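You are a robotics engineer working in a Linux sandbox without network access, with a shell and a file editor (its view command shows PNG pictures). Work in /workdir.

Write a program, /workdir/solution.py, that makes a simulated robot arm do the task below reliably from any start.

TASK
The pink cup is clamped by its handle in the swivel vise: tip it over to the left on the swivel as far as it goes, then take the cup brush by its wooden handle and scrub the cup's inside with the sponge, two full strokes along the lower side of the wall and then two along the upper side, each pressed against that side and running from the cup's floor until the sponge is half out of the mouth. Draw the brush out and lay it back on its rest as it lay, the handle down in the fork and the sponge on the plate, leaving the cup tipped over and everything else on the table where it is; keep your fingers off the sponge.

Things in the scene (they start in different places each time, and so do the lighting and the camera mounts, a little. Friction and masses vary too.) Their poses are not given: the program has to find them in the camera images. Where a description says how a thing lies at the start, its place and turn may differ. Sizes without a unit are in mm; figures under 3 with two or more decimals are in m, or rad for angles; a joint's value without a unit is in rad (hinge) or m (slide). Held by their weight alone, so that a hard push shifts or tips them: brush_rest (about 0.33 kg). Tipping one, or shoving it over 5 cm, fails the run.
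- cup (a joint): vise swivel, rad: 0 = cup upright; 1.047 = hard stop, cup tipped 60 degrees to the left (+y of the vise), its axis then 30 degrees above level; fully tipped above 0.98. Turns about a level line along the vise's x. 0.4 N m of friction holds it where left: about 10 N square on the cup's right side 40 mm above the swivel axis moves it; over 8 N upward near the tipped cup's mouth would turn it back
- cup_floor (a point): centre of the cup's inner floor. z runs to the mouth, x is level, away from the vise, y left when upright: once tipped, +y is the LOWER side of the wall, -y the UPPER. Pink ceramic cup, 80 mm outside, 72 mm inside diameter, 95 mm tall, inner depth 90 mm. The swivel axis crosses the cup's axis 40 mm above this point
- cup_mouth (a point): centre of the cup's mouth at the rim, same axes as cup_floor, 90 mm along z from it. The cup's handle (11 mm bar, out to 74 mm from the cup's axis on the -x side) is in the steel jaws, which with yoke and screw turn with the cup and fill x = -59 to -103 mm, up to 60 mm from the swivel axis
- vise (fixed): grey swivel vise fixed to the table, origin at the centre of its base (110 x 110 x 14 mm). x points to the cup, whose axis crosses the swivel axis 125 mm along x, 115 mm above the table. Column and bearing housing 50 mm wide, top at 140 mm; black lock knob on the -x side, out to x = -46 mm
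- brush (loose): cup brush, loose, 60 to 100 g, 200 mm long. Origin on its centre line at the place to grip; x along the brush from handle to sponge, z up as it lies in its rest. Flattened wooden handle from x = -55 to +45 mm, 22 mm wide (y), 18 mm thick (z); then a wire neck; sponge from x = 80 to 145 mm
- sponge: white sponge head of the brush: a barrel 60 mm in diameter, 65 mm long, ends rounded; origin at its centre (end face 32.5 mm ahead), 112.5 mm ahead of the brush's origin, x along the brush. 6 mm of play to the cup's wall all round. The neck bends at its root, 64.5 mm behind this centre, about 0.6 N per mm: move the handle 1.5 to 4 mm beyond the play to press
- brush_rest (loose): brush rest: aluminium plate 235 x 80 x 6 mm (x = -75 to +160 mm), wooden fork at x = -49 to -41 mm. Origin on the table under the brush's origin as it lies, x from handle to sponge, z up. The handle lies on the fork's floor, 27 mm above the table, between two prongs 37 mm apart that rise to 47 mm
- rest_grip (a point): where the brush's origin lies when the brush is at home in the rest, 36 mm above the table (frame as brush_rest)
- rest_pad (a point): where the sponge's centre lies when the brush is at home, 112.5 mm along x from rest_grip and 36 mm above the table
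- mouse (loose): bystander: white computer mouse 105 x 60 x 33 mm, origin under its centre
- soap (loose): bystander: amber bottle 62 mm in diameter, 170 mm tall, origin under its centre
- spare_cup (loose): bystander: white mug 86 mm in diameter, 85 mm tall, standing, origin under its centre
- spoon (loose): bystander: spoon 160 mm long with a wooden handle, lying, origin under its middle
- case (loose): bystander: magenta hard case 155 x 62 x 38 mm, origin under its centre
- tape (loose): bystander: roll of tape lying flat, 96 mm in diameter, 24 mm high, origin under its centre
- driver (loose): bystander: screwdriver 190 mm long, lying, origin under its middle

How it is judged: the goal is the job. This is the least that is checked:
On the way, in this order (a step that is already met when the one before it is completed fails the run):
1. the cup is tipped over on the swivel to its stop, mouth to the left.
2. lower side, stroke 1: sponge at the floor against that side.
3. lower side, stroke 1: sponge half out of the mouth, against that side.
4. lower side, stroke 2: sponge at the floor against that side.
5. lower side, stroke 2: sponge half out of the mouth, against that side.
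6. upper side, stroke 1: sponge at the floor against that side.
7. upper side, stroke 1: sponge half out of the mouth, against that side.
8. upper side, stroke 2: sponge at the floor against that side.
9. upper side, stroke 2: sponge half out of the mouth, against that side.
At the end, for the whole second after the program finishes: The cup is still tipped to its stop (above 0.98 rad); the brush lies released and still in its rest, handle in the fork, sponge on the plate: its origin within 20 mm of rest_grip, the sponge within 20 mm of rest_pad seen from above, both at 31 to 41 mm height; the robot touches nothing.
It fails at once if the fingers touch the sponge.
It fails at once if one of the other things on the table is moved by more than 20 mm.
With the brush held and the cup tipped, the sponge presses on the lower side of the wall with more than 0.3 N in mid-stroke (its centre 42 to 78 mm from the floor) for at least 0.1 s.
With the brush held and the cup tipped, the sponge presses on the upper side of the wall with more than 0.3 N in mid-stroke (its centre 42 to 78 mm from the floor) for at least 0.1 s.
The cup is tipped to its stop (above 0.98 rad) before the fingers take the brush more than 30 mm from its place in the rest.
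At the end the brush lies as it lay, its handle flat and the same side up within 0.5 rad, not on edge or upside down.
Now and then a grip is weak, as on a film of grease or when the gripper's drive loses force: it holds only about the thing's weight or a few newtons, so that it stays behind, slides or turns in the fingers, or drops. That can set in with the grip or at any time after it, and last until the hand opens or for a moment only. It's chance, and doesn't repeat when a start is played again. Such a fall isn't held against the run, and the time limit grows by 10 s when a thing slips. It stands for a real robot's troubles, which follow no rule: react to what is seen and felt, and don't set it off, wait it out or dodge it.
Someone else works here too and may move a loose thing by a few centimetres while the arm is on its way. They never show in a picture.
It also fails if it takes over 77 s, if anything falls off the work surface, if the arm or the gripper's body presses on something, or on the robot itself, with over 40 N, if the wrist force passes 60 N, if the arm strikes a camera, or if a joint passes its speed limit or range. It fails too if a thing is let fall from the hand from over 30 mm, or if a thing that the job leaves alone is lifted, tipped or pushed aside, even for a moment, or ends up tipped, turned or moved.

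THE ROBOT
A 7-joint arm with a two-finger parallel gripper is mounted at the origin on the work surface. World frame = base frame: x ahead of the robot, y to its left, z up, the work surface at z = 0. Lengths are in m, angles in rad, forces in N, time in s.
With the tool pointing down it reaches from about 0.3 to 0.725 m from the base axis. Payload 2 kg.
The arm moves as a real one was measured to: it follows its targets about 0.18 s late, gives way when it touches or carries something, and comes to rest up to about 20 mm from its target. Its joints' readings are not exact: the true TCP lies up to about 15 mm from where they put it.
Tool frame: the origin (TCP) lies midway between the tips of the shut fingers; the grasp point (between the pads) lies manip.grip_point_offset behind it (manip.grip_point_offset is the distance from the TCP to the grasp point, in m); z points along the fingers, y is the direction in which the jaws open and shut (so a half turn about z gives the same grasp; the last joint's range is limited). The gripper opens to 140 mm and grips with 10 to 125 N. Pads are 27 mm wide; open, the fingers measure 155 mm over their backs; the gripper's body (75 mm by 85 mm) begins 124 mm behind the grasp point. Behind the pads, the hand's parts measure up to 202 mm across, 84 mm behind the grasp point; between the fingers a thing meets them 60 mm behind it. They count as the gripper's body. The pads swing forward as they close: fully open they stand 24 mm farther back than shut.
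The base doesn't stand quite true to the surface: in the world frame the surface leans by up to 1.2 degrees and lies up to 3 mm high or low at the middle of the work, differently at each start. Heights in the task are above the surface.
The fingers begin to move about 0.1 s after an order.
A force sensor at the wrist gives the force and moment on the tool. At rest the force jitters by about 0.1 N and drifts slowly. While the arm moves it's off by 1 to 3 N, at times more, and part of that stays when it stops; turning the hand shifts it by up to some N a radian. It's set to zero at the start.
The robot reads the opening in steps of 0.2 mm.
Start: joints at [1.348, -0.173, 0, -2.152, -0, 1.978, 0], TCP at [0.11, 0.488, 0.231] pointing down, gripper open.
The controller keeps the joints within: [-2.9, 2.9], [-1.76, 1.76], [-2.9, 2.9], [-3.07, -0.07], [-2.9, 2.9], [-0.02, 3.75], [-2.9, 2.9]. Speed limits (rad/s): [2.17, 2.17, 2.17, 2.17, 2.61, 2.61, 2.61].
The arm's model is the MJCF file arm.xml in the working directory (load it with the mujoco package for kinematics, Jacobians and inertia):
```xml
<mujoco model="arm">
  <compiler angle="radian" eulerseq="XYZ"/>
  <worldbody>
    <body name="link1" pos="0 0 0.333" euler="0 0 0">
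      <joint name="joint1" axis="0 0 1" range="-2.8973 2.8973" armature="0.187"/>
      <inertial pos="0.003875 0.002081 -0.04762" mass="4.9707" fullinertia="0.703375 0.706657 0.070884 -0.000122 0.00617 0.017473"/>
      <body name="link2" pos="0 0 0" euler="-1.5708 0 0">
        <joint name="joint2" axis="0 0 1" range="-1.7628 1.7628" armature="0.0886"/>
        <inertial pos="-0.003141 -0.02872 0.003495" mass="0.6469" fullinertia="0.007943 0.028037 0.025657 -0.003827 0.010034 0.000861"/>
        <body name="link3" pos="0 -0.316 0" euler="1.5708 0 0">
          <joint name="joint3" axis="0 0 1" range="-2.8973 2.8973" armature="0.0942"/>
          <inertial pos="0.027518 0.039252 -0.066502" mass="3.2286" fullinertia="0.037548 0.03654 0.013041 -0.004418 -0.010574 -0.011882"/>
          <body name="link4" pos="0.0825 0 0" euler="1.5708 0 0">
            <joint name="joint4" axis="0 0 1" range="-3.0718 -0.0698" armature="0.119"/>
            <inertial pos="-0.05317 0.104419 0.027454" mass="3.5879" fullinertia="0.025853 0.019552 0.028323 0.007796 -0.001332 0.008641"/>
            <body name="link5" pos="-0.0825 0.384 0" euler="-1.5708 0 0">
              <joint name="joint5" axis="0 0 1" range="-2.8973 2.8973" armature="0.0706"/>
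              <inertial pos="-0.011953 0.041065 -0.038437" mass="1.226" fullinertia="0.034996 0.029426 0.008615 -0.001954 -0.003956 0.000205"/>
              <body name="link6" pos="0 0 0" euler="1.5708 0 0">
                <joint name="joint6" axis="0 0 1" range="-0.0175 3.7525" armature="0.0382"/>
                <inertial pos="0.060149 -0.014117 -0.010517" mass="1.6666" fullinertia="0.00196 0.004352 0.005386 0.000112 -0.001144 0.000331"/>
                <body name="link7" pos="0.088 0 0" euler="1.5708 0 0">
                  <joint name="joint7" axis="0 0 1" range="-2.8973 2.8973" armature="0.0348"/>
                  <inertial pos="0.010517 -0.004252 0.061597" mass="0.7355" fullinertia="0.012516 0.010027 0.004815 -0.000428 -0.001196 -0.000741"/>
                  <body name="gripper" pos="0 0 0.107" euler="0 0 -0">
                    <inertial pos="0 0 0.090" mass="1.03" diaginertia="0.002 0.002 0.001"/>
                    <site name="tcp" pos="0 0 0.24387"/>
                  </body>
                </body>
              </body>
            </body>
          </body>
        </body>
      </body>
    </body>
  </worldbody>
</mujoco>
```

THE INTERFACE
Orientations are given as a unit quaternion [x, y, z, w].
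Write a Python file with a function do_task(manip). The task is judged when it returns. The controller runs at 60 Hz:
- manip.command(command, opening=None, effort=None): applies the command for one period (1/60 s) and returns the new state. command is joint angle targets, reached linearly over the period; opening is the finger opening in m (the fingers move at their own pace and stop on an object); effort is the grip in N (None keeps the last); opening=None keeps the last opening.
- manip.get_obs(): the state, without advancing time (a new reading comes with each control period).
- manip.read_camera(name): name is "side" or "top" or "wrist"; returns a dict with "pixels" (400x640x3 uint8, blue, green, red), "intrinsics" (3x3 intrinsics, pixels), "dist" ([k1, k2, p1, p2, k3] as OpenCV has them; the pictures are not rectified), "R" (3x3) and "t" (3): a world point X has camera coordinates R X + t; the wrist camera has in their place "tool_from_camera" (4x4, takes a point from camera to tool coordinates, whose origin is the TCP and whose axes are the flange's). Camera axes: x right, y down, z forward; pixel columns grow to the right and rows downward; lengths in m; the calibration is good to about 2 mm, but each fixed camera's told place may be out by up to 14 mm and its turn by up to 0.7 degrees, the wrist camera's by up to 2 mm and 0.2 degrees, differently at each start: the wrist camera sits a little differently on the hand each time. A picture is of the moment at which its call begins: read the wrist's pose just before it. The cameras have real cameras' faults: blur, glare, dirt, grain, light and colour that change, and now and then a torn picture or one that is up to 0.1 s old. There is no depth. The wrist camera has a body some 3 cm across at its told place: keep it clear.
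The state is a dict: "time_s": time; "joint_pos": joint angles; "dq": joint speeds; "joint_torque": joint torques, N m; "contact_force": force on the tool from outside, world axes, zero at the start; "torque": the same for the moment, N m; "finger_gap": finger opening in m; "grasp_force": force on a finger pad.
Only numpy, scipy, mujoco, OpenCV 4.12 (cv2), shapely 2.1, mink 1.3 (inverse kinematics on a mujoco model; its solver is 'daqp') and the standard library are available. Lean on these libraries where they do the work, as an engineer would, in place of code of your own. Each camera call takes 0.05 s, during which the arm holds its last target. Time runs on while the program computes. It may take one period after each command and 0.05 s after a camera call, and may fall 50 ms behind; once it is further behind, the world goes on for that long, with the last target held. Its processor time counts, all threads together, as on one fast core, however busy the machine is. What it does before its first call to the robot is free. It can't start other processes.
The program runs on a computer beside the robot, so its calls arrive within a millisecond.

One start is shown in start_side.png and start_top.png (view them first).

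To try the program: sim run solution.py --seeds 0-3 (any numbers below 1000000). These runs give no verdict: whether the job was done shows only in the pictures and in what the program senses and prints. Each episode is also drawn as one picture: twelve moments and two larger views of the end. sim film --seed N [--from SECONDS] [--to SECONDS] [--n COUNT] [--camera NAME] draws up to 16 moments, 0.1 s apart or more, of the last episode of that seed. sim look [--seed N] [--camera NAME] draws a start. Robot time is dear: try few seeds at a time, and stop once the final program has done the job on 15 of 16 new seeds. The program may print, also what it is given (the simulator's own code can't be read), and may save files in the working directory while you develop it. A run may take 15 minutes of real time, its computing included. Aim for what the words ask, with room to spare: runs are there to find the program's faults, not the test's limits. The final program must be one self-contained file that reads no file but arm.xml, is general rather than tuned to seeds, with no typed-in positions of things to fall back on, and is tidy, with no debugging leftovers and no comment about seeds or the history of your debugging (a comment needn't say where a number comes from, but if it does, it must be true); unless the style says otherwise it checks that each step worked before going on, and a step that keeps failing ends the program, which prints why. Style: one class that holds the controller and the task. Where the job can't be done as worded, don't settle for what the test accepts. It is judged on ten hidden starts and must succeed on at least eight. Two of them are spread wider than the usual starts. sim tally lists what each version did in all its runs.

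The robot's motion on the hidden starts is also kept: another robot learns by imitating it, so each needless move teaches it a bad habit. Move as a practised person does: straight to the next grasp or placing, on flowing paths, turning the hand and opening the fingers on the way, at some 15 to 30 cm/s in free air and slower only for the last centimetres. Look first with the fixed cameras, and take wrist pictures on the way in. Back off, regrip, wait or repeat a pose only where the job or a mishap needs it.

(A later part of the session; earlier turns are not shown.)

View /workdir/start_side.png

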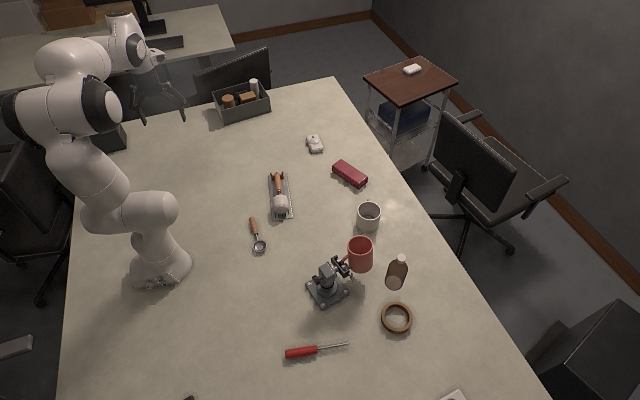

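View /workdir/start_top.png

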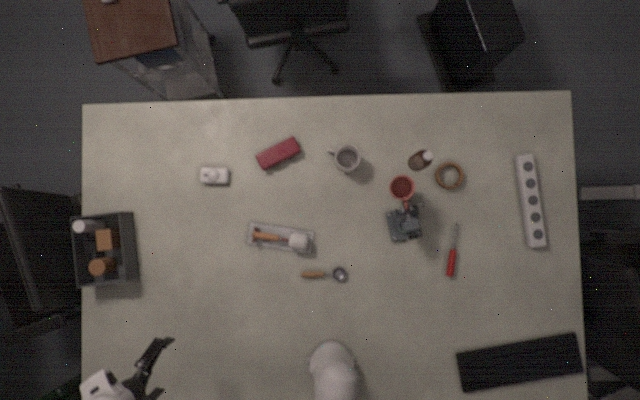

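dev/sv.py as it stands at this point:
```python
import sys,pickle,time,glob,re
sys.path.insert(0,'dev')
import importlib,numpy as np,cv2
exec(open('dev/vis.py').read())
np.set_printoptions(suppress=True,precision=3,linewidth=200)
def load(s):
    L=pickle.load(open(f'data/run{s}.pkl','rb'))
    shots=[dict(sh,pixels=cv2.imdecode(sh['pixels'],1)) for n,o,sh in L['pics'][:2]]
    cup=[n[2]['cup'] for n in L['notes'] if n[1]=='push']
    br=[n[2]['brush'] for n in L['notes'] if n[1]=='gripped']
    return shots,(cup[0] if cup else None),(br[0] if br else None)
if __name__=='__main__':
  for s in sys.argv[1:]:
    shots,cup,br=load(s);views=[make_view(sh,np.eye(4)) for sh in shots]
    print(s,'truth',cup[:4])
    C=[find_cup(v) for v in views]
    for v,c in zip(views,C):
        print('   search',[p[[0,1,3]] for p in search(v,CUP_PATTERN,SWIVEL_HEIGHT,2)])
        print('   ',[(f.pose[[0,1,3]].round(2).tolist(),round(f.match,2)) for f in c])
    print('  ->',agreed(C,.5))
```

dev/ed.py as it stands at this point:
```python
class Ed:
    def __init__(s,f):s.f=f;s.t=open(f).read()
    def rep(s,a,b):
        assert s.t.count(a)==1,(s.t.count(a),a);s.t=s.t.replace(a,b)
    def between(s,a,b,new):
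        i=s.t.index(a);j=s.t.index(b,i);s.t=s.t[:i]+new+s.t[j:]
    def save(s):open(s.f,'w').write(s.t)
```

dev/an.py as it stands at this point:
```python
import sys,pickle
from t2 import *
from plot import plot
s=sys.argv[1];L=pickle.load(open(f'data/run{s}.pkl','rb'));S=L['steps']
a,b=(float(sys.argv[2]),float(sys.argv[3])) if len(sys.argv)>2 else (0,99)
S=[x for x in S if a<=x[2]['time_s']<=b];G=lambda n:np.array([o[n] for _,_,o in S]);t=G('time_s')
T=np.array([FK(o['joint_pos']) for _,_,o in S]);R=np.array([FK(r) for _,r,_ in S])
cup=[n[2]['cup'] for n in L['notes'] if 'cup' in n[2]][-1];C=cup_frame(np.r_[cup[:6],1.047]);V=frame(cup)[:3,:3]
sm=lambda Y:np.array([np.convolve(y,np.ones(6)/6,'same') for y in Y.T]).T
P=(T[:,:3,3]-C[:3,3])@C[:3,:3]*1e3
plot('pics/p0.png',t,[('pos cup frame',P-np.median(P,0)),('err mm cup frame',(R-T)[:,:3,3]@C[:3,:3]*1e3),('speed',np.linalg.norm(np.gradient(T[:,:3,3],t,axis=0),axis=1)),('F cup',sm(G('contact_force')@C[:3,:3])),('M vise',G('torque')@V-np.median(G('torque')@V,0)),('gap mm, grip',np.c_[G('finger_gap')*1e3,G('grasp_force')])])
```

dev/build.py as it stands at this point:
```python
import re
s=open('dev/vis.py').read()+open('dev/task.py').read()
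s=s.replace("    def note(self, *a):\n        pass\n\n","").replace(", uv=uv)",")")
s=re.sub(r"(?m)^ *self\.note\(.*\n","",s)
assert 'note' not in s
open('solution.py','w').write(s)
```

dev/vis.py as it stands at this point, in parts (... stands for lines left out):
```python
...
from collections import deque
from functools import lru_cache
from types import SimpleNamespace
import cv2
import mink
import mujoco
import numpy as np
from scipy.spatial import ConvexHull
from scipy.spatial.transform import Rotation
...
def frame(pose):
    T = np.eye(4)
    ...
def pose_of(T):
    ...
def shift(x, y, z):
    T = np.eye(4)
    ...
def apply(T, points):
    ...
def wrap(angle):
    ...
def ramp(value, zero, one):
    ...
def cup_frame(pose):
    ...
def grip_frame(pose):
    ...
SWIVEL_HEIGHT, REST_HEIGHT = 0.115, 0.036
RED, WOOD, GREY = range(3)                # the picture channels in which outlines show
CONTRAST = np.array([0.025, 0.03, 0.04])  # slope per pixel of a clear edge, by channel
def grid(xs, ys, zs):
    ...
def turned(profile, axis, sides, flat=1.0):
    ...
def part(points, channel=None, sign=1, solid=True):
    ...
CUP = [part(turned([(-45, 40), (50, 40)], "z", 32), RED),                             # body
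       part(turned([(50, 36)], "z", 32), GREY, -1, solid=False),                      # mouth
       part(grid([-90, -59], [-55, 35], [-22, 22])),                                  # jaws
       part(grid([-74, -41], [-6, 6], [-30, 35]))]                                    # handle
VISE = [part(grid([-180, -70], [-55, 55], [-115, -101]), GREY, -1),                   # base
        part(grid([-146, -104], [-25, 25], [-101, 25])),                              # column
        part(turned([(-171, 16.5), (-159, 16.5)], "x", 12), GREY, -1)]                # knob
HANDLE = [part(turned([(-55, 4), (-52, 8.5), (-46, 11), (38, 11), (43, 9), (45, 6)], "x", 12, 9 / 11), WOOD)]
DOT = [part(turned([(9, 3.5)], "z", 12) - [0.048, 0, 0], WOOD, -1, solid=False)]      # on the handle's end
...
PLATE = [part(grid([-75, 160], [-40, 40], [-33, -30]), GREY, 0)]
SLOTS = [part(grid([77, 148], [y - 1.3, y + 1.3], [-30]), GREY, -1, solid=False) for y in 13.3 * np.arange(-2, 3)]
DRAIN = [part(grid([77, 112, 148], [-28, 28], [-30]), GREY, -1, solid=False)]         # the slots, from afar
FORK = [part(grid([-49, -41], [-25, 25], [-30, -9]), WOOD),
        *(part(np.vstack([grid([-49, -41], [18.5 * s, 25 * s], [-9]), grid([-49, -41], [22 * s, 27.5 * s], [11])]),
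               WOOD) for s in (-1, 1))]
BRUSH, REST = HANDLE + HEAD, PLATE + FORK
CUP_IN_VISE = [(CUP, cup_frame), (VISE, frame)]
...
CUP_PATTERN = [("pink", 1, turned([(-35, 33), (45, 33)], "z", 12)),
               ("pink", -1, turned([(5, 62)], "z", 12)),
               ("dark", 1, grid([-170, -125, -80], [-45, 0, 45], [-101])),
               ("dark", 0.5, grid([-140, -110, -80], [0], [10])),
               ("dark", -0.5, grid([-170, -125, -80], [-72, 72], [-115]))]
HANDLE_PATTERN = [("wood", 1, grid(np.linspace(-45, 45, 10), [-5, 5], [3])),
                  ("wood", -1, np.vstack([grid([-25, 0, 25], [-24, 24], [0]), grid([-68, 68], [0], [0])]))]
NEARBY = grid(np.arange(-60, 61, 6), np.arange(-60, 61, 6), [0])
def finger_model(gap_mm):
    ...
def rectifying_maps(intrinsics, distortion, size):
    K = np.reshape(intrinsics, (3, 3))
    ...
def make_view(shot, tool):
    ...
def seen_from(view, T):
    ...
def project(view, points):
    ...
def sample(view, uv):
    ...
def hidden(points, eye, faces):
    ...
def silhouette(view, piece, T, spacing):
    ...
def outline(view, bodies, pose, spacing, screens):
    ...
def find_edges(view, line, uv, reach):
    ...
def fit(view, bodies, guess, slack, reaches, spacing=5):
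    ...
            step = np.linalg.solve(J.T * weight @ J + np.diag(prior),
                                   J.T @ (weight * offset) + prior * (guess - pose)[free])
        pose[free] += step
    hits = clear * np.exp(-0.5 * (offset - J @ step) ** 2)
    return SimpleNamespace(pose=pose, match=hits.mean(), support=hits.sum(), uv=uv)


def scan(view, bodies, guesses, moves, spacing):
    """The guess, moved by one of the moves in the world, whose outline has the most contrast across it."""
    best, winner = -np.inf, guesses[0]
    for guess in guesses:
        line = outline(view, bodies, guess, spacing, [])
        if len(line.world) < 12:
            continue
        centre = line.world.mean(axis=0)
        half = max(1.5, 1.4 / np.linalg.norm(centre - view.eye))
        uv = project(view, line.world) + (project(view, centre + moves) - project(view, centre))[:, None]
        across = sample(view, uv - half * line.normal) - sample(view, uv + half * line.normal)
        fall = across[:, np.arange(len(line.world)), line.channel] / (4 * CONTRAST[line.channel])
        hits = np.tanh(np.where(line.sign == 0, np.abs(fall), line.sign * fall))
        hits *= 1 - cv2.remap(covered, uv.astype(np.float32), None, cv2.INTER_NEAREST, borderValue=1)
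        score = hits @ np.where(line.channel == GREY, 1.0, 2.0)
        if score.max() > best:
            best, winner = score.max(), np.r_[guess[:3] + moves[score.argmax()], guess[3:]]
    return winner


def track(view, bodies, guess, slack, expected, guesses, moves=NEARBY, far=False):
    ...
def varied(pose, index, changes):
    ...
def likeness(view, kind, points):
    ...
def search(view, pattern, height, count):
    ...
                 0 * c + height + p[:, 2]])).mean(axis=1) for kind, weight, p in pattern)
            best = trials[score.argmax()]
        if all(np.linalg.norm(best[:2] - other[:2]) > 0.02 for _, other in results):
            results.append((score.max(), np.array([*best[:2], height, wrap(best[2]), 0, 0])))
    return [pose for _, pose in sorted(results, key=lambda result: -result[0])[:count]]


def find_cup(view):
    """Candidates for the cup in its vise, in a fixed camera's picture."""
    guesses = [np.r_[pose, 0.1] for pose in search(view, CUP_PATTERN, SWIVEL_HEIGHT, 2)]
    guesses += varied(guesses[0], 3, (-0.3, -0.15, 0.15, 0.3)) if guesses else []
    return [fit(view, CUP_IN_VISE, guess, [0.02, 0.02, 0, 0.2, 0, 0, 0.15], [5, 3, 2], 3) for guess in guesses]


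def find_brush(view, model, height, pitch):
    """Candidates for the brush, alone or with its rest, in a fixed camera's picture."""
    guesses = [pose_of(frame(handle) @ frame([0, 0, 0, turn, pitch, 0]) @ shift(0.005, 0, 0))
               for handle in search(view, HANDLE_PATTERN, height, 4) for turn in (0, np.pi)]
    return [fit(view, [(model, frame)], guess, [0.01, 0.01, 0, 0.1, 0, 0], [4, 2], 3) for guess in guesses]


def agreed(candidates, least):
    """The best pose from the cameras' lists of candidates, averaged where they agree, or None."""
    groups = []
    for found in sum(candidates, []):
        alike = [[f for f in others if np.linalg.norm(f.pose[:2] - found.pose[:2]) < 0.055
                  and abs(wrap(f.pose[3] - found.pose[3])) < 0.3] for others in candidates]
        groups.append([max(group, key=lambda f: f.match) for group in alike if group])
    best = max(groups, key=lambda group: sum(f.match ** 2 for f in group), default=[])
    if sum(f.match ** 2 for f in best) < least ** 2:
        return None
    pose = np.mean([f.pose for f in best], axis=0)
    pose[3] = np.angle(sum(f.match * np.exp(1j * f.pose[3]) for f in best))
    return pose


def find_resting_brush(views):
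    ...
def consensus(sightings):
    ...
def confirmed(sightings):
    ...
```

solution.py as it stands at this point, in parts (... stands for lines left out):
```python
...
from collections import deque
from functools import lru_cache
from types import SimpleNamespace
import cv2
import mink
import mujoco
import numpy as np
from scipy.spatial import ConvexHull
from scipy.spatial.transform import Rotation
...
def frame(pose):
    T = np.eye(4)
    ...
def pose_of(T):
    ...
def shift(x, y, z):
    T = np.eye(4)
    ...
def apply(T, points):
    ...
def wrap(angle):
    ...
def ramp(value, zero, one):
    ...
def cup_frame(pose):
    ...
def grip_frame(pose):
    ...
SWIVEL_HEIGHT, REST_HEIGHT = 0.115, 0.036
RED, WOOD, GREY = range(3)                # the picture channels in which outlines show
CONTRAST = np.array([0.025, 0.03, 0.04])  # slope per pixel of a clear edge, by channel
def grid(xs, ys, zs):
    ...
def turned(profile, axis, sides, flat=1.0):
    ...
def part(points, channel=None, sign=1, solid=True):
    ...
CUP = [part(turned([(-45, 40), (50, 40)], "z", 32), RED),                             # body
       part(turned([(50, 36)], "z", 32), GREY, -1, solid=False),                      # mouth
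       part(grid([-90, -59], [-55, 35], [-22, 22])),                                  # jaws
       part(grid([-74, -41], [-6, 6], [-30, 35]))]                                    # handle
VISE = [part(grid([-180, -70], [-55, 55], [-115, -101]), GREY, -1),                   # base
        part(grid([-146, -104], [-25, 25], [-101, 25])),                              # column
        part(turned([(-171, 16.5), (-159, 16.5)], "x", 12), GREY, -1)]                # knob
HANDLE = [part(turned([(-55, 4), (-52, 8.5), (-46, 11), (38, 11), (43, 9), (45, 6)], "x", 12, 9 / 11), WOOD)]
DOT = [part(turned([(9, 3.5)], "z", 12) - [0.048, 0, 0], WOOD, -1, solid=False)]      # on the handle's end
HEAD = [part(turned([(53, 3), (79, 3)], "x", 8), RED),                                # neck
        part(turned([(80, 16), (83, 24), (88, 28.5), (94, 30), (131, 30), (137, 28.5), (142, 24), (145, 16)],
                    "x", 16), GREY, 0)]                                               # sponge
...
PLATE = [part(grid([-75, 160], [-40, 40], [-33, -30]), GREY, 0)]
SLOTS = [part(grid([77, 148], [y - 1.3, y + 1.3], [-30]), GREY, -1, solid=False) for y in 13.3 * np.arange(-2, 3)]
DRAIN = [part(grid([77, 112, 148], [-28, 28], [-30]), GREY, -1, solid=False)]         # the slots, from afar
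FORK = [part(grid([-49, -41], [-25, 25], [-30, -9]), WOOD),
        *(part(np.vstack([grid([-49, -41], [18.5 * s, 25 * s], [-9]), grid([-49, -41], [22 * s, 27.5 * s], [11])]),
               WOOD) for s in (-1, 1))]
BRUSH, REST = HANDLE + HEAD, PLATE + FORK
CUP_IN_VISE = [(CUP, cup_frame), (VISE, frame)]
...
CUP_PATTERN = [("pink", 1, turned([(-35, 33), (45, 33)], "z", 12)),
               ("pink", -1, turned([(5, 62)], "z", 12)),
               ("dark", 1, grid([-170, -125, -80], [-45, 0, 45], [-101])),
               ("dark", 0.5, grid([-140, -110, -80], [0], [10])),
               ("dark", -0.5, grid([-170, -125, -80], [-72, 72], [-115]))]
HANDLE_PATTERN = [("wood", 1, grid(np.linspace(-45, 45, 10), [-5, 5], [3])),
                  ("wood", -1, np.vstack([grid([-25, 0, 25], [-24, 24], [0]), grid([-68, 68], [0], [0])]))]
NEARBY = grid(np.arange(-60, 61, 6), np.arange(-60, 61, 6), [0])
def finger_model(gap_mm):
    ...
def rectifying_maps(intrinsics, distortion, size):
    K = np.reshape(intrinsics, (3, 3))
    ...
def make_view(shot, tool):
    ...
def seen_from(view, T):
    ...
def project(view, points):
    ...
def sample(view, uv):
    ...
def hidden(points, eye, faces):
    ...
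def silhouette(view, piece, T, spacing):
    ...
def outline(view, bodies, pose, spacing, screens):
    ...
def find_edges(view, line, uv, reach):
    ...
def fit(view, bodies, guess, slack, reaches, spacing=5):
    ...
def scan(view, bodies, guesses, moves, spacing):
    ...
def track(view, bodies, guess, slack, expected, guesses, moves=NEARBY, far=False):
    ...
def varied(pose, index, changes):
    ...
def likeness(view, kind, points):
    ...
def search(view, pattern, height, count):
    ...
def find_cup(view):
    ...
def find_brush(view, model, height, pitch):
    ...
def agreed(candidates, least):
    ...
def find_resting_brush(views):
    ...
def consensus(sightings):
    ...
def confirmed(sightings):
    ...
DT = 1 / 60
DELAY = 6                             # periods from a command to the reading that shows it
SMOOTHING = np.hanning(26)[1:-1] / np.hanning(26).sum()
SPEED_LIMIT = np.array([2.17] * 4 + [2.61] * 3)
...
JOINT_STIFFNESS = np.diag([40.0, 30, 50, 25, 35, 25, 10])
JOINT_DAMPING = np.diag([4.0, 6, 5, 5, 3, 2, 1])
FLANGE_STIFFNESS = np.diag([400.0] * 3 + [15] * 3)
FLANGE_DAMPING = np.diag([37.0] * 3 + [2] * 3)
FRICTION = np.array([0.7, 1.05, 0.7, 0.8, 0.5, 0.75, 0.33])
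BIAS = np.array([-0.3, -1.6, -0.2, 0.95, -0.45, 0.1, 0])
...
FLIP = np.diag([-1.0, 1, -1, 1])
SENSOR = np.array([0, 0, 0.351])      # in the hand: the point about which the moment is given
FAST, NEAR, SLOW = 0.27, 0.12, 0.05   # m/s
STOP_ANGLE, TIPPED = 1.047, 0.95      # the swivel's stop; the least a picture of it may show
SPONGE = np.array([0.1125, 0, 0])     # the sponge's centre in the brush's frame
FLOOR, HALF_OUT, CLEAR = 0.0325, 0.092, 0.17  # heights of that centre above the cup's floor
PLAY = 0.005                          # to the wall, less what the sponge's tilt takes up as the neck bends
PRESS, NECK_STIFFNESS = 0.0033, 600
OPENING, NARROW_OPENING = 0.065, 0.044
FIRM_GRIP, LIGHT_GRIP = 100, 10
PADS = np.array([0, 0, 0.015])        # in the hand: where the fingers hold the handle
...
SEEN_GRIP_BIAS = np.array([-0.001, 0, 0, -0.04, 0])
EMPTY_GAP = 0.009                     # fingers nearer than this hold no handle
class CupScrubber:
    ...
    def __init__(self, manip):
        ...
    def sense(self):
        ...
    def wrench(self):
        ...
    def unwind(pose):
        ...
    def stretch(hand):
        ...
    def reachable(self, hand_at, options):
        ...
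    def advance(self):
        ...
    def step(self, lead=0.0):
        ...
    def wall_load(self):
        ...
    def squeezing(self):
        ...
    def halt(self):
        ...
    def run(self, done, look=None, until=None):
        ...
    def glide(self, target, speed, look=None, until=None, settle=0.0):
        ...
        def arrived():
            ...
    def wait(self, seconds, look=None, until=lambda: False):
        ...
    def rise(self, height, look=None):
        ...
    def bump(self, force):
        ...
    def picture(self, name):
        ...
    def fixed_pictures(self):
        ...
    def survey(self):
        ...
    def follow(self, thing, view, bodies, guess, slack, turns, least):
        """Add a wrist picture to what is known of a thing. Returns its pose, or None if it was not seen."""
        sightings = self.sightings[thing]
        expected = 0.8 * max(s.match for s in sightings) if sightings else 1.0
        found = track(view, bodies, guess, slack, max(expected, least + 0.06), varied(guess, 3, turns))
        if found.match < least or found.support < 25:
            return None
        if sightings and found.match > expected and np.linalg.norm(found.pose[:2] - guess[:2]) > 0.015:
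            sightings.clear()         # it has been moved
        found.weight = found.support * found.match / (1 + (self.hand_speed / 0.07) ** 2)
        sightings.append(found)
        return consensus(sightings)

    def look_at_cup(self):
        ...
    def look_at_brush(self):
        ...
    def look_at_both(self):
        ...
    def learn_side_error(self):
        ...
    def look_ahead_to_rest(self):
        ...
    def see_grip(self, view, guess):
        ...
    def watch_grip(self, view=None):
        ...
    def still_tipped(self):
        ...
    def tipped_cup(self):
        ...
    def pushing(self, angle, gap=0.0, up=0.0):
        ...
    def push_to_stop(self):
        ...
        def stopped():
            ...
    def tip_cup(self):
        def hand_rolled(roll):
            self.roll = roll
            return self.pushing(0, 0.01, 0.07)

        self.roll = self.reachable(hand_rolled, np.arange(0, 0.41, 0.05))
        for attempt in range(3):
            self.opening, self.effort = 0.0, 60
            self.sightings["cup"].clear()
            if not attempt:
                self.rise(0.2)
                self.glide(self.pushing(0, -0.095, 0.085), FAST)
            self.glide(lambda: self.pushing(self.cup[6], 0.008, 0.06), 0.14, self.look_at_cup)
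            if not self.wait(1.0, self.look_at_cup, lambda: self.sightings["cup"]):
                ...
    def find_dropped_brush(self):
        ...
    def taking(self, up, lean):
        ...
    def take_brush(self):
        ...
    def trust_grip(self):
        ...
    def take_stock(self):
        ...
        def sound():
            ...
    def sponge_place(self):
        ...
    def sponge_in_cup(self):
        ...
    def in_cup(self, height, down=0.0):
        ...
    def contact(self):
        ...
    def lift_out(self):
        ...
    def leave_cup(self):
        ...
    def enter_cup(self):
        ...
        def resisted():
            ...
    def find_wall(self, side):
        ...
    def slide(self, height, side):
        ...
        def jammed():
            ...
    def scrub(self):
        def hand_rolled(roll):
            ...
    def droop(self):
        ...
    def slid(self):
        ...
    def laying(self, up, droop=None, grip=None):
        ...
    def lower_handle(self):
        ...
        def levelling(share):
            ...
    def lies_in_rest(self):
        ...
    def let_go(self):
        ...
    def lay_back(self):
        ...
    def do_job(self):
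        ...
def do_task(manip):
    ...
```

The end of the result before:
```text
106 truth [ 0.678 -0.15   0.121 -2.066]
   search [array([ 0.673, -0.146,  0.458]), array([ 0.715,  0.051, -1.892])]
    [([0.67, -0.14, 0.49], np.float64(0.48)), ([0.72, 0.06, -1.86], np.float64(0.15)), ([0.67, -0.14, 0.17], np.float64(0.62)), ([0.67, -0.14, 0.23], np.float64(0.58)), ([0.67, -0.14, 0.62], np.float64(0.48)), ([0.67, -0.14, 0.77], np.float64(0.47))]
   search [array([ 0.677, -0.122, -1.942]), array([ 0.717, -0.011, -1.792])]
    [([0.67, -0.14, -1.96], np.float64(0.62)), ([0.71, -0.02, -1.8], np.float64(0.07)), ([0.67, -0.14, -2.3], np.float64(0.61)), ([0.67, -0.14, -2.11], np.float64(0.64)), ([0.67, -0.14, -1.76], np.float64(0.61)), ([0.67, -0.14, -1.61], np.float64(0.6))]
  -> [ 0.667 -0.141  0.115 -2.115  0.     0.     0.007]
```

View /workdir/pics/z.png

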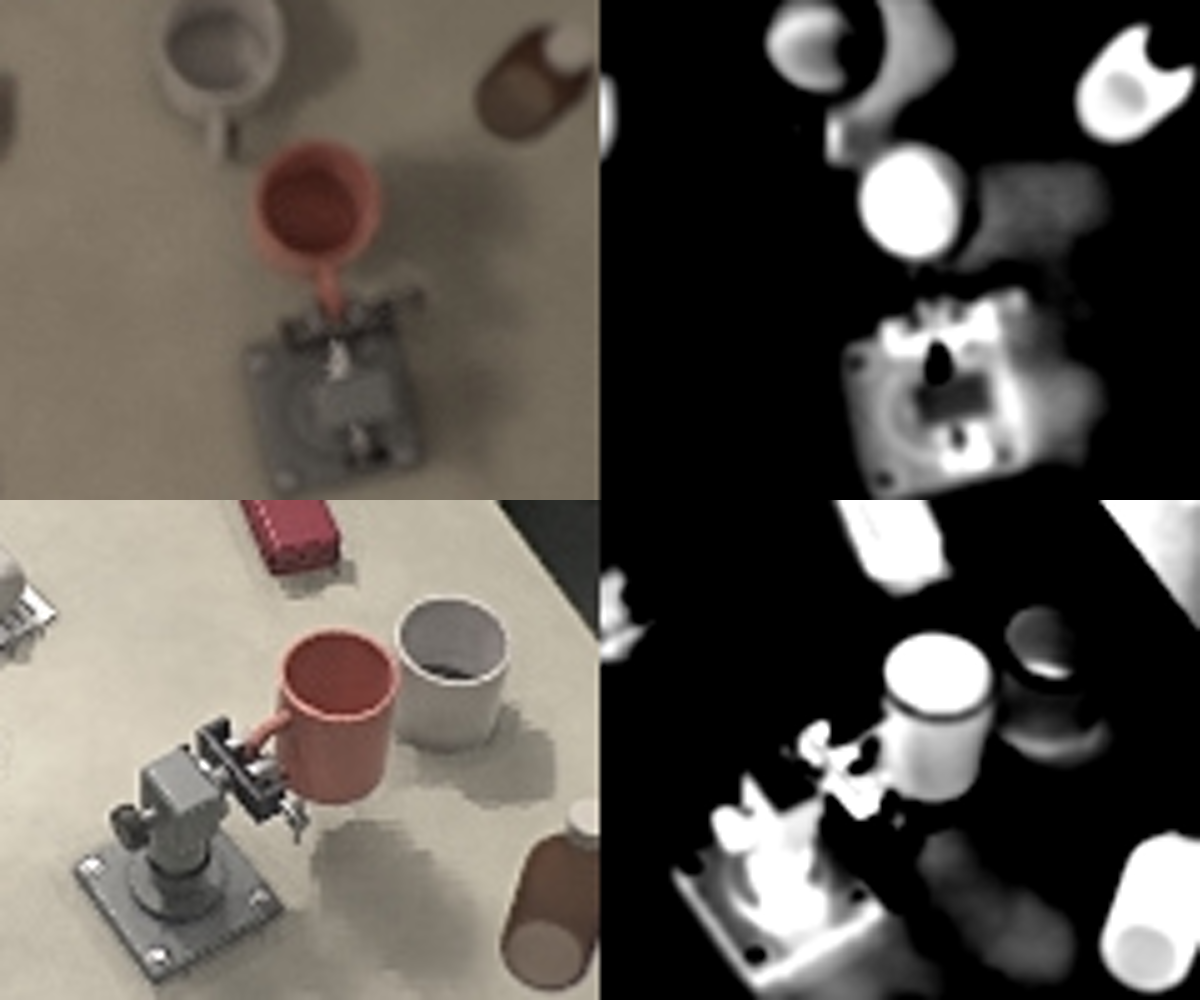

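```bash
cd /workdir && cat dev/cap.py; python3 - <<'P'
import sys;sys.path.insert(0,'/workdir/dev')
from sv import *
for s in list(range(24)):
    L=pickle.load(open(f'data/run{s}.pkl','rb'))
    tp=[n[0] for n in L['notes'] if n[1]=='push'][0]
    m=[round(n[2]['match'],2) for n in L['notes'] if n[1]=='cup' and n[0]<tp and 'match' in n[2]]
    tg=[n[0] for n in L['notes'] if n[1]=='gripped'][0]
    m2=[round(n[2]['match'],2) for n in L['notes'] if n[1]=='cup' and tp<n[0]<tg and 'match' in n[2]]
    _,cup,br=load(s)
    print(s,cup[[0,1,3]],br[[0,1,3]],np.array(m),np.array(m2))
P
```

```bash
cd /workdir && python3 - <<'P'
import sys;sys.path.insert(0,'/workdir/dev')
from sv import *
Y=np.arange(-np.pi,np.pi,np.pi/16)
for s in list(range(24))+[106]:
    shots,cup,br=load(s);views=[make_view(sh,np.eye(4)) for sh in shots]
    if s==106:cup[3]=.2
    t=time.process_time()
    S=[];P=[]
    for v in views:
        f0=max(find_cup(v),key=lambda f:f.match)
        F=[fit(v,CUP_IN_VISE,np.r_[f0.pose[:3],y,0,0,f0.pose[6]],[.01,.01,0,.2,0,0,0],[4,2],3) for y in Y]
        S.append([f.support for f in F]);P.append([f.pose[3] for f in F])
    S=np.array(S);P=np.array(P);ok=np.abs(wrap(Y-cup[3]))<.45
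    print(s,'%.2f'%cup[3],'right',S[:,ok].max(1).round(),'wrong',S[:,~ok].max(1).round(),'sum %.0f %.0f'%(S.sum(0)[ok].max(),S.sum(0)[~ok].max()),P[:,S.sum(0).argmax()],'%.2f'%(time.process_time()-t))
P
```

```text
import pickle, os, time, numpy as np
def do_task(manip):
    d={'obs':manip.get_obs()}
    for n in ['side','top','wrist','side','top']:
        d.setdefault(n,[]).append(manip.read_camera(n))
    k=int(time.time()*1000)
    print(k)
    pickle.dump(d,open('data/cap_%d.pkl'%k,'wb'))
Traceback (most recent call last):
  File "<stdin>", line 9, in <module>
  File "/workdir/dev/sv.py", line 8, in load
    shots=[dict(sh,pixels=cv2.imdecode(sh['pixels'],1)) for n,o,sh in L['pics'][:2]]
                          ~~~~~~~~~~~~^^^^^^^^^^^^^^^^
cv2.error: OpenCV(4.12.0) /io/opencv/modules/imgcodecs/src/loadsave.cpp:1268: error: (-215:Assertion failed) buf.checkVector(1, CV_8U) > 0 in function 'imdecode_'
```

```text
Traceback (most recent call last):
  File "<stdin>", line 5, in <module>
  File "/workdir/dev/sv.py", line 8, in load
    shots=[dict(sh,pixels=cv2.imdecode(sh['pixels'],1)) for n,o,sh in L['pics'][:2]]
                          ~~~~~~~~~~~~^^^^^^^^^^^^^^^^
cv2.error: OpenCV(4.12.0) /io/opencv/modules/imgcodecs/src/loadsave.cpp:1268: error: (-215:Assertion failed) buf.checkVector(1, CV_8U) > 0 in function 'imdecode_'
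```

```bash
cd /workdir && sed -i "s/pixels=cv2.imdecode(sh\['pixels'\],1))/pixels=sh['pixels'] if sh['pixels'].ndim==3 else cv2.imdecode(sh['pixels'],1))/" dev/sv.py && python3 - <<'P'
import sys;sys.path.insert(0,'/workdir/dev')
from sv import *
for s in list(range(24)):
    L=pickle.load(open(f'data/run{s}.pkl','rb'))
    tp=[n[0] for n in L['notes'] if n[1]=='push'][0]
    m=[round(n[2]['match'],2) for n in L['notes'] if n[1]=='cup' and n[0]<tp and 'match' in n[2]]
    tg=[n[0] for n in L['notes'] if n[1]=='gripped'][0]
    m2=[round(n[2]['match'],2) for n in L['notes'] if n[1]=='cup' and tp<n[0]<tg and 'match' in n[2]]
    _,cup,br=load(s)
    print(s,cup[[0,1,3]],br[[0,1,3]],np.array(m),np.array(m2))
Y=np.arange(-np.pi,np.pi,np.pi/16)
for s in list(range(24))+[106]:
    shots,cup,br=load(s);views=[make_view(sh,np.eye(4)) for sh in shots]
    if s==106:cup[3]=.2
    t=time.process_time()
    S=[];P=[]
    for v in views:
        f0=max(find_cup(v),key=lambda f:f.match)
        F=[fit(v,CUP_IN_VISE,np.r_[f0.pose[:3],y,0,0,f0.pose[6]],[.01,.01,0,.2,0,0,0],[4,2],3) for y in Y]
        S.append([f.support for f in F]);P.append([f.pose[3] for f in F])
    S=np.array(S);P=np.array(P);ok=np.abs(wrap(Y-cup[3]))<.45
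    print(s,'%.2f'%cup[3],'right',S[:,ok].max(1).round(),'wrong',S[:,~ok].max(1).round(),'sum %.0f %.0f'%(S.sum(0)[ok].max(),S.sum(0)[~ok].max()),P[:,S.sum(0).argmax()],'%.2f'%(time.process_time()-t))
P
```

```text
0 [ 0.541 -0.329 -0.162] [ 0.453  0.317 -1.103] [0.2  0.25 0.46 0.4  0.33 0.41 0.43 0.4 ] [0.32 0.65 0.55 0.49 0.51]
1 [ 0.644 -0.18   0.226] [ 0.42   0.335 -1.184] [0.15 0.22 0.4  0.39 0.34 0.33 0.45 0.43] [0.63 0.66 0.53 0.48 0.48]
2 [ 0.443 -0.317 -0.193] [ 0.585  0.184 -1.956] [0.16 0.15 0.36 0.38 0.32 0.37 0.46 0.47] [0.54 0.6  0.41 0.4  0.4 ]
3 [ 0.529 -0.3    0.048] [ 0.417  0.314 -1.281] [0.16 0.26 0.4  0.4  0.34 0.4  0.42 0.41] [0.56 0.6  0.49 0.46 0.48]
4 [ 0.623 -0.137 -0.2  ] [ 0.625  0.346 -1.376] [0.16 0.25 0.39 0.36 0.32 0.44 0.53 0.53] [0.61 0.62 0.45 0.48 0.46]
Traceback (most recent call last):
  File "<stdin>", line 4, in <module>
_pickle.UnpicklingError: pickle data was truncated
```

```bash
cd /workdir && df -h . | tail -1; du -sh data pics; cat > dev/sv2.py <<'P'
import sys;sys.path.insert(0,'/workdir/dev')
from sv import *
D={}
for s in list(range(24))+[106]:
    try:
        L=pickle.load(open(f'data/run{s}.pkl','rb'));shots,cup,br=load(s)
    except Exception as e: print(s,e);continue
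    if s==106:cup[3]=.2
    D[s]=(shots,cup,br)
    if s==106:continue
    tp=[n[0] for n in L['notes'] if n[1]=='push'][0]
    m=[round(n[2]['match'],2) for n in L['notes'] if n[1]=='cup' and n[0]<tp and 'match' in n[2]]
    print(s,cup[[0,1,3]],br[[0,1,3]],np.array(m))
pickle.dump(D,open('data/surveys.pkl','wb'))
Y=np.arange(-np.pi,np.pi,np.pi/16)
for s,(shots,cup,br) in D.items():
    views=[make_view(sh,np.eye(4)) for sh in shots]
    t=time.process_time()
    S=[];P=[]
    for v in views:
        f0=max(find_cup(v),key=lambda f:f.match)
        F=[fit(v,CUP_IN_VISE,np.r_[f0.pose[:3],y,0,0,f0.pose[6]],[.01,.01,0,.2,0,0,0],[4,2],3) for y in Y]
        S.append([f.support for f in F]);P.append([f.pose[3] for f in F])
    S=np.array(S);P=np.array(P);ok=np.abs(wrap(Y-cup[3]))<.45
    print(s,'%.2f'%cup[3],'right',S[:,ok].max(1).round(),'wrong',S[:,~ok].max(1).round(),'sum %.0f %.0f'%(S.sum(0)[ok].max(),S.sum(0)[~ok].max()),P[:,S.sum(0).argmax()],'%.2f'%(time.process_time()-t))
P
python3 dev/sv2.py
```

```text
/dev/vda        252G  3.2G   79G   4% /
596M	data
85M	pics
0 [ 0.541 -0.329 -0.162] [ 0.453  0.317 -1.103] [0.2  0.25 0.46 0.4  0.33 0.41 0.43 0.4 ]
1 [ 0.644 -0.18   0.226] [ 0.42   0.335 -1.184] [0.15 0.22 0.4  0.39 0.34 0.33 0.45 0.43]
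2 [ 0.443 -0.317 -0.193] [ 0.585  0.184 -1.956] [0.16 0.15 0.36 0.38 0.32 0.37 0.46 0.47]
3 [ 0.529 -0.3    0.048] [ 0.417  0.314 -1.281] [0.16 0.26 0.4  0.4  0.34 0.4  0.42 0.41]
4 [ 0.623 -0.137 -0.2  ] [ 0.625  0.346 -1.376] [0.16 0.25 0.39 0.36 0.32 0.44 0.53 0.53]
5 pickle data was truncated
6 [ 0.566 -0.238 -0.056] [ 0.473  0.311 -1.353] [0.2  0.22 0.33 0.42 0.41 0.48 0.49 0.45]
7 [ 0.674 -0.192 -0.119] [ 0.465  0.201 -1.305] [0.17 0.19 0.28 0.28 0.22 0.27 0.36 0.3 ]
8 [ 0.499 -0.217  0.145] [ 0.515  0.162 -1.947] [0.22 0.25 0.41 0.35 0.38 0.61 0.62 0.6 ]
9 [ 0.672 -0.156  0.14 ] [ 0.608  0.192 -2.223] [0.17 0.21 0.34 0.42 0.41 0.36 0.46 0.48]
10 [ 0.683 -0.131 -0.146] [ 0.476  0.263 -1.67 ] [0.21 0.29 0.4  0.42 0.37 0.3  0.41 0.41 0.39]
11 [ 0.581 -0.323 -0.22 ] [ 0.64   0.157 -1.768] [0.16 0.18 0.31 0.24 0.21 0.28 0.47 0.17]
12 [ 0.567 -0.054 -0.145] [ 0.516  0.296 -1.234] [0.16 0.18 0.29 0.36 0.3  0.34 0.46 0.41]
13 [ 0.702 -0.188 -0.121] [ 0.684  0.233 -1.449] [0.17 0.3  0.4  0.47 0.42 0.38 0.51 0.48]
14 [ 0.684 -0.2    0.187] [ 0.557  0.296 -1.146] [0.19 0.27 0.35 0.43 0.36 0.54 0.59 0.56]
15 [ 0.707 -0.115 -0.227] [ 0.367  0.317 -1.416] [0.2  0.25 0.31 0.4  0.41 0.5  0.61 0.62]
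16 [ 0.609 -0.199  0.082] [ 0.62   0.243 -1.613] [0.16 0.22 0.4  0.41 0.4  0.51 0.48 0.53]
17 [ 0.619 -0.189 -0.053] [ 0.431  0.187 -1.349] [0.16 0.24 0.33 0.38 0.32 0.14 0.42 0.43]
18 [ 0.451 -0.303 -0.194] [ 0.596  0.169 -1.945] [0.19 0.22 0.34 0.35 0.32 0.36 0.41 0.46 0.37]
19 [ 0.567 -0.163 -0.207] [ 0.448  0.148 -1.555] [0.17 0.2  0.31 0.31 0.35 0.39 0.56 0.57]
20 [ 0.504 -0.301  0.033] [ 0.609  0.143 -1.629] [0.14 0.16 0.34 0.28 0.25 0.46 0.48 0.48]
21 [ 0.647 -0.304 -0.2  ] [ 0.656  0.165 -1.299] [0.17 0.25 0.42 0.41 0.4  0.44 0.46 0.48]
22 [ 0.673 -0.109  0.082] [ 0.503  0.304 -1.556] [0.16 0.23 0.34 0.35 0.26 0.27 0.39 0.4 ]
23 [ 0.578 -0.234 -0.173] [ 0.648  0.174 -1.824] [0.16 0.19 0.35 0.37 0.29 0.48 0.48 0.47]
0 -0.16 right [59. 70.] wrong [37. 52.] sum 128 89 [-0.265 -0.211] 0.26
1 0.23 right [71. 72.] wrong [40. 48.] sum 144 88 [0.209 0.219] 0.26
2 -0.19 right [61. 83.] wrong [39. 51.] sum 144 89 [-0.237 -0.19 ] 0.26
3 0.05 right [62. 75.] wrong [46. 53.] sum 137 97 [0.026 0.061] 0.26
4 -0.20 right [61. 68.] wrong [36. 51.] sum 129 87 [-0.2   -0.206] 0.28
6 -0.06 right [63. 73.] wrong [38. 47.] sum 136 83 [-0.021 -0.056] 0.26
7 -0.12 right [62. 68.] wrong [43. 46.] sum 130 89 [-0.156 -0.12 ] 0.25
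8 0.15 right [65. 75.] wrong [43. 47.] sum 140 90 [0.158 0.154] 0.26
9 0.14 right [60. 69.] wrong [41. 45.] sum 129 82 [0.151 0.145] 0.26
10 -0.15 right [65. 68.] wrong [42. 49.] sum 132 87 [-0.181 -0.172] 0.26
11 -0.22 right [57. 78.] wrong [42. 54.] sum 136 92 [-0.217 -0.211] 0.26
12 -0.15 right [62. 67.] wrong [45. 49.] sum 129 93 [-0.169 -0.118] 0.26
13 -0.12 right [64. 67.] wrong [45. 52.] sum 129 97 [-0.133 -0.132] 0.25
14 0.19 right [65. 69.] wrong [47. 40.] sum 135 87 [0.195 0.208] 0.26
15 -0.23 right [60. 63.] wrong [42. 45.] sum 123 85 [-0.228 -0.233] 0.25
16 0.08 right [66. 79.] wrong [48. 55.] sum 144 103 [0.039 0.098] 0.26
17 -0.05 right [74. 76.] wrong [44. 55.] sum 150 99 [-0.087 -0.048] 0.26
18 -0.19 right [59. 81.] wrong [39. 48.] sum 139 82 [-0.209 -0.204] 0.27
19 -0.21 right [65. 78.] wrong [45. 54.] sum 143 97 [-0.228 -0.205] 0.26
20 0.03 right [67. 80.] wrong [40. 51.] sum 146 91 [-0.014  0.043] 0.27
21 -0.20 right [64. 61.] wrong [46. 37.] sum 125 81 [-0.216 -0.198] 0.26
22 0.08 right [56. 65.] wrong [49. 49.] sum 122 85 [0.135 0.087] 0.26
23 -0.17 right [70. 71.] wrong [45. 48.] sum 141 90 [-0.207 -0.169] 0.27
106 0.20 right [58. 69.] wrong [46. 47.] sum 127 89 [0.17  0.213] 0.25
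```

```bash
cd /workdir && PYTHONPATH=dev python3 - <<'P'
from ed import Ed
e=Ed('dev/vis.py')
s=open('dev/vis.py').read()
old=s[s.index("def find_cup(view):"):s.index("def find_brush(")]
e.rep(old,'''def find_cup(view):
    """Candidates for the cup in its vise, in a fixed camera's picture. Colour gives the cup's place,
    but a shadow can pass for the vise, so the best place is tried at every heading."""
    slack = [0.02, 0.02, 0, 0.2, 0, 0, 0.15]
    places = [fit(view, CUP_IN_VISE, np.r_[pose, 0.1], slack, [5, 3, 2], 3)
              for pose in search(view, CUP_PATTERN, SWIVEL_HEIGHT, 2)]
    guesses = varied(max(places, key=evidence).pose, 3, np.arange(-np.pi, np.pi, np.pi / 14)) if places else []
    return places + [fit(view, CUP_IN_VISE, guess, slack, [4, 2], 3) for guess in guesses]


''')
e.rep('''def scan(view''','''def evidence(found):
    """How much a fit counts: a good match alone may come from an outline that is mostly hidden."""
    return found.match * found.support


def scan(view''')
e.rep('''max(group, key=lambda f: f.match) for group in alike''','''max(group, key=evidence) for group in alike''')
e.rep('''key=lambda group: sum(f.match ** 2 for f in group), default''','''key=lambda group: sum(map(evidence, group)), default''')
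e.save()
e=Ed('dev/task.py')
e.rep("found.weight = found.support * found.match /","found.weight = evidence(found) /")
e.rep('''self.look_at_cup, lambda: self.sightings["cup"]):''','''self.look_at_cup, lambda: len(self.sightings["cup"]) > 1):''')
e.save()
P
cat > dev/sv3.py <<'P'
import sys;sys.path.insert(0,'/workdir/dev')
from sv import *
def margins(C,key,truth):
    G=[]
    for found in sum(C,[]):
        al=[[f for f in o if np.linalg.norm(f.pose[:2]-found.pose[:2])<.055 and abs(wrap(f.pose[3]-found.pose[3]))<.3] for o in C]
        g=[max(x,key=key) for x in al if x];G.append((sum(map(key,g)),g))
    ok=lambda g:all(np.linalg.norm(f.pose[:2]-truth[:2])<.06 and abs(wrap(f.pose[3]-truth[3]))<.5 for f in g)
    bad=lambda g:not any(np.linalg.norm(f.pose[:2]-truth[:2])<.06 and abs(wrap(f.pose[3]-truth[3]))<.5 for f in g)
    r=max([x for x in G if ok(x[1])],key=lambda x:x[0],default=(0,[]));w=max([x[0] for x in G if bad(x[1])],default=1e-9)
    return '%4.1f(%d)'%(r[0]/w,len(r[1]))
if __name__=='__main__':
  D=pickle.load(open(sys.argv[1],'rb'))
  for s,(shots,cup,br) in D.items():
    views=[make_view(sh,np.eye(4)) for sh in shots];t=time.process_time()
    C=[find_cup(v) for v in views];c=agreed(C,.5);B=[find_brush(v,BRUSH+REST,REST_HEIGHT,0) for v in views];b=agreed(B,.33);t=time.process_time()-t
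    if c is None or b is None: print(s,'NONE',c,b);continue
    tc=c if cup is None else cup;tb=b if br is None else br
    print(s,'cup',(c-(0 if cup is None else cup))[[0,1,3]],'%.2f'%c[6],margins(C,evidence,tc),' brush',(b-(0 if br is None else br[:6]))[[0,1,3]],margins(B,evidence,tb),margins(B,lambda f:f.match**2,tb),[round(float(max(f.match for f in x)),2) for x in B],'%.2f'%t)
P
python3 dev/sv3.py data/surveys.pkl
```

```text
0 cup [-0.003  0.007 -0.095] 0.17  2.0(2)  brush [-0.018  0.002 -0.081]  2.8(1)  3.2(1) [0.19, 0.42] 0.33
1 cup [-0.013  0.011 -0.011] 0.06  2.5(2)  brush [-0.017 -0.004 -0.015]  3.7(2)  3.8(2) [0.33, 0.5] 0.30
2 cup [ 0.01   0.011 -0.016] 0.13  3.0(2)  brush [ 0.003  0.011 -0.011]  5.1(2)  5.2(2) [0.4, 0.7] 0.30
3 cup [-0.001  0.001  0.003] 0.03  1.9(2)  brush [-0.008 -0.018 -0.048]  4.1(2)  4.3(2) [0.37, 0.56] 0.29
4 cup [-0.013  0.012 -0.005] 0.14  2.3(2)  brush [-0.019  0.     0.007]  3.9(2)  4.0(2) [0.35, 0.59] 0.32
6 cup [0.002 0.02  0.015] 0.19  3.3(2)  brush [-0.006  0.002 -0.061]  3.3(2)  3.2(2) [0.41, 0.35] 0.30
7 cup [-0.008  0.012 -0.015] 0.07  1.9(2)  brush [-0.013  0.    -0.033]  4.4(2)  4.5(2) [0.35, 0.54] 0.30
8 cup [-0.007 -0.001  0.007] 0.16  3.0(2)  brush [-0.012 -0.009  0.001]  4.3(2)  4.4(2) [0.42, 0.53] 0.32
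9 cup [-0.004  0.018  0.007] 0.12  2.1(2)  brush [-0.009  0.01   0.023]  3.5(2)  3.5(2) [0.33, 0.49] 0.32
10 cup [-0.011  0.024 -0.03 ] 0.11  2.3(2)  brush [-0.017  0.018  0.013]  3.3(2)  3.5(2) [0.41, 0.46] 0.29
11 cup [-0.005  0.01   0.001] 0.04  1.9(2)  brush [-0.018  0.004  0.002]  4.1(2)  4.2(2) [0.48, 0.64] 0.29
12 cup [-0.014  0.017  0.005] 0.07  1.8(2)  brush [-0.018  0.005 -0.016]  3.8(2)  4.0(2) [0.4, 0.59] 0.30
13 cup [ 0.     0.013 -0.006] 0.02  1.7(2)  brush [-0.005  0.01  -0.063]  1.9(2)  1.9(2) [0.41, 0.4] 0.28
14 cup [-0.007  0.015  0.014] 0.15  2.6(2)  brush [-0.017 -0.003 -0.014]  3.7(2)  3.9(2) [0.38, 0.54] 0.29
15 cup [-0.013  0.012 -0.004] 0.09  2.0(2)  brush [-0.015 -0.001 -0.004]  3.6(2)  3.6(2) [0.46, 0.58] 0.29
16 cup [-0.006  0.    -0.007] 0.05  1.9(2)  brush [-0.014 -0.006  0.026]  5.0(2)  5.1(2) [0.45, 0.59] 0.29
17 cup [-0.018  0.014 -0.016] 0.06  2.3(2)  brush [-0.022  0.004 -0.018]  3.1(2)  3.2(2) [0.42, 0.52] 0.30
18 cup [-0.     0.023 -0.013] 0.20  3.0(2)  brush [-0.01   0.017  0.017]  4.1(2)  4.2(2) [0.46, 0.57] 0.30
19 cup [ 0.003  0.015 -0.01 ] 0.07  2.3(2)  brush [-0.004  0.008 -0.033]  5.0(2)  5.0(2) [0.38, 0.55] 0.34
20 cup [-0.    -0.002 -0.017] 0.13  3.0(2)  brush [-0.013 -0.009  0.005]  3.7(2)  3.7(2) [0.42, 0.62] 0.30
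21 cup [0.006 0.026 0.032] 0.14  2.1(2)  brush [-0.012  0.002 -0.032]  2.4(2)  2.5(2) [0.3, 0.56] 0.28
22 cup [-0.01   0.01   0.018] 0.04  1.6(2)  brush [-0.016  0.003 -0.034]  3.4(2)  3.6(2) [0.32, 0.52] 0.30
23 cup [-0.013  0.002 -0.014] 0.17  2.6(2)  brush [-0.02  -0.004 -0.036]  2.3(2)  2.3(2) [0.37, 0.45] 0.30
106 cup [-0.009  0.007  0.009] 0.03  1.8(2)  brush [ 0.476  0.248 -1.29 ]  3.3(2)  3.5(2) [0.58, 0.51] 0.30
```

```bash
cd /workdir && cat > dev/cap2.py <<'P'
import pickle,time
def do_task(manip):
    d=[manip.read_camera(n) for n in ('top','side')]
    k=int(time.time()*1e6);print('LOG',k);pickle.dump(d,open('data/c_%d.pkl'%k,'wb'))
P
sim run dev/cap2.py --seeds 200-231 > dev/cap2.log; tail -2 dev/cap2.log; python3 - <<'P'
import re,pickle
D={}
for b in re.split(r'\n(?=seed \d+:)',open('dev/cap2.log').read()):
    s=re.match(r'seed (\d+):',b);k=re.search(r'LOG (\d+)',b)
    if s and k:D[int(s[1])]=(pickle.load(open(f'data/c_{k[1]}.pkl','rb')),None,None)
pickle.dump(D,open('data/surveys2.pkl','wb'))
P
python3 dev/sv3.py data/surveys2.pkl
```

```text
    LOG 1799223429472299
32 run
200 cup [ 0.646 -0.283 -0.16 ] 0.14  2.8(2)  brush [ 0.644  0.167 -1.967]  2.9(2)  2.9(2) [0.45, 0.51] 0.34
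201 cup [ 0.647 -0.227  0.035] 0.15  2.4(2)  brush [ 0.531  0.104 -1.707]  4.4(2)  4.4(2) [0.43, 0.65] 0.32
202 cup [ 0.661 -0.247  0.089] 0.08  2.1(2)  brush [ 0.529  0.273 -1.865]  3.3(2)  3.4(2) [0.4, 0.44] 0.31
203 cup [ 0.486 -0.261 -0.145] 0.13  2.1(2)  brush [ 0.6    0.254 -1.357]  5.0(2)  5.1(2) [0.48, 0.62] 0.31
204 cup [ 0.598 -0.226 -0.148] 0.00  1.6(2)  brush [ 0.535  0.257 -1.331]  3.8(2)  3.8(2) [0.26, 0.49] 0.30
205 cup [ 0.562 -0.174 -0.151] 0.10  2.4(2)  brush [ 0.564  0.168 -1.957]  2.5(1)  2.3(1) [0.34, 0.19] 0.30
206 cup [ 0.602 -0.141 -0.07 ] 0.20  3.0(2)  brush [ 0.525  0.265 -1.34 ]  3.4(2)  3.5(2) [0.34, 0.53] 0.30
207 cup [ 0.608 -0.24   0.049] 0.14  2.0(2)  brush [ 0.435  0.367 -1.08 ]  3.4(2)  3.7(2) [0.39, 0.53] 0.30
208 cup [ 0.705 -0.136  0.032] 0.18  3.2(2)  brush [ 0.659  0.21  -1.702]  3.7(2)  3.8(2) [0.44, 0.69] 0.30
209 cup [ 0.595 -0.119 -0.226] 0.05  1.6(2)  brush [ 0.571  0.181 -2.056]  3.4(2)  3.5(2) [0.39, 0.62] 0.30
210 cup [ 0.667 -0.14   0.059] 0.07  1.9(1)  brush [ 0.474  0.133 -1.509]  3.1(2)  3.2(2) [0.39, 0.52] 0.30
211 cup [ 0.573 -0.216  0.062] 0.08  1.9(2)  brush [ 0.659  0.249 -2.015]  3.9(2)  4.1(2) [0.39, 0.64] 0.30
212 cup [ 0.559 -0.104  0.15 ] 0.05  2.1(2)  brush [ 0.466  0.27  -2.024]  4.0(2)  4.3(2) [0.47, 0.6] 0.30
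213 cup [ 0.629 -0.123 -0.048] 0.10  1.9(2)  brush [ 0.607  0.296 -1.932]  5.0(2)  5.2(2) [0.35, 0.7] 0.29
214 cup [ 0.633 -0.231  0.188] 0.12  2.2(2)  brush [ 0.526  0.186 -1.396]  4.4(2)  4.6(2) [0.34, 0.63] 0.30
215 cup [ 0.625 -0.296  0.175] 0.12  1.7(2)  brush [ 0.498  0.351 -1.355]  3.2(2)  3.4(2) [0.42, 0.38] 0.30
216 cup [ 0.628 -0.049  0.08 ] 0.08  2.4(2)  brush [ 0.475  0.275 -1.705]  3.8(2)  4.2(2) [0.39, 0.58] 0.29
217 cup [ 0.636 -0.129  0.087] 0.10  2.0(2)  brush [ 0.612  0.206 -1.572]  3.5(2)  3.5(2) [0.51, 0.67] 0.29
218 NONE [ 0.564 -0.196  0.115  0.061  0.     0.     0.065] None
219 cup [ 0.573 -0.142  0.233] 0.06  2.5(2)  brush [ 0.621  0.286 -1.082]  4.0(2)  4.3(2) [0.41, 0.67] 0.29
220 cup [ 0.672 -0.131  0.209] 0.05  2.2(2)  brush [ 0.608  0.266 -1.487]  5.9(2)  6.6(2) [0.35, 0.54] 0.30
221 cup [ 0.462 -0.27   0.09 ] 0.09  2.4(2)  brush [ 0.522  0.149 -2.134]  3.3(2)  3.3(2) [0.47, 0.51] 0.30
222 cup [ 0.654 -0.248  0.197] 0.18  2.1(2)  brush [ 0.51   0.311 -1.347]  3.8(2)  3.9(2) [0.35, 0.55] 0.29
223 cup [ 0.509 -0.231 -0.042] 0.12  1.8(2)  brush [ 0.615  0.211 -1.879]  3.2(2)  3.3(2) [0.56, 0.7] 0.29
224 cup [ 0.542 -0.315 -0.194] 0.20  2.5(2)  brush [ 0.62   0.101 -2.172]  3.6(2)  3.6(2) [0.48, 0.46] 0.28
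225 cup [ 0.614 -0.278 -0.113] 0.13  2.4(2)  brush [ 0.524  0.105 -2.127]  4.1(2)  4.2(2) [0.43, 0.54] 0.29
226 cup [ 0.693 -0.17   0.172] 0.12  1.9(2)  brush [ 0.544  0.241 -1.109]  4.4(2)  4.5(2) [0.44, 0.58] 0.29
227 cup [ 0.547 -0.184 -0.063] 0.13  2.0(2)  brush [ 0.591  0.126 -1.587]  3.3(2)  3.3(2) [0.34, 0.58] 0.29
228 cup [ 0.605 -0.202 -0.106] 0.16  2.5(2)  brush [ 0.387  0.334 -1.623]  4.0(2)  4.2(2) [0.4, 0.47] 0.28
229 cup [ 0.499 -0.246 -0.113] 0.13  2.4(2)  brush [ 0.59   0.15  -2.175]  4.1(2)  4.2(2) [0.39, 0.56] 0.29
230 cup [ 0.61  -0.253  0.228] 0.12  2.2(2)  brush [ 0.546  0.199 -2.032]  4.0(2)  4.1(2) [0.43, 0.71] 0.30
231 cup [ 0.696 -0.189 -0.029] 0.13  2.0(2)  brush [ 0.496  0.228 -1.113]  4.9(2)  5.0(2) [0.35, 0.59] 0.30
```

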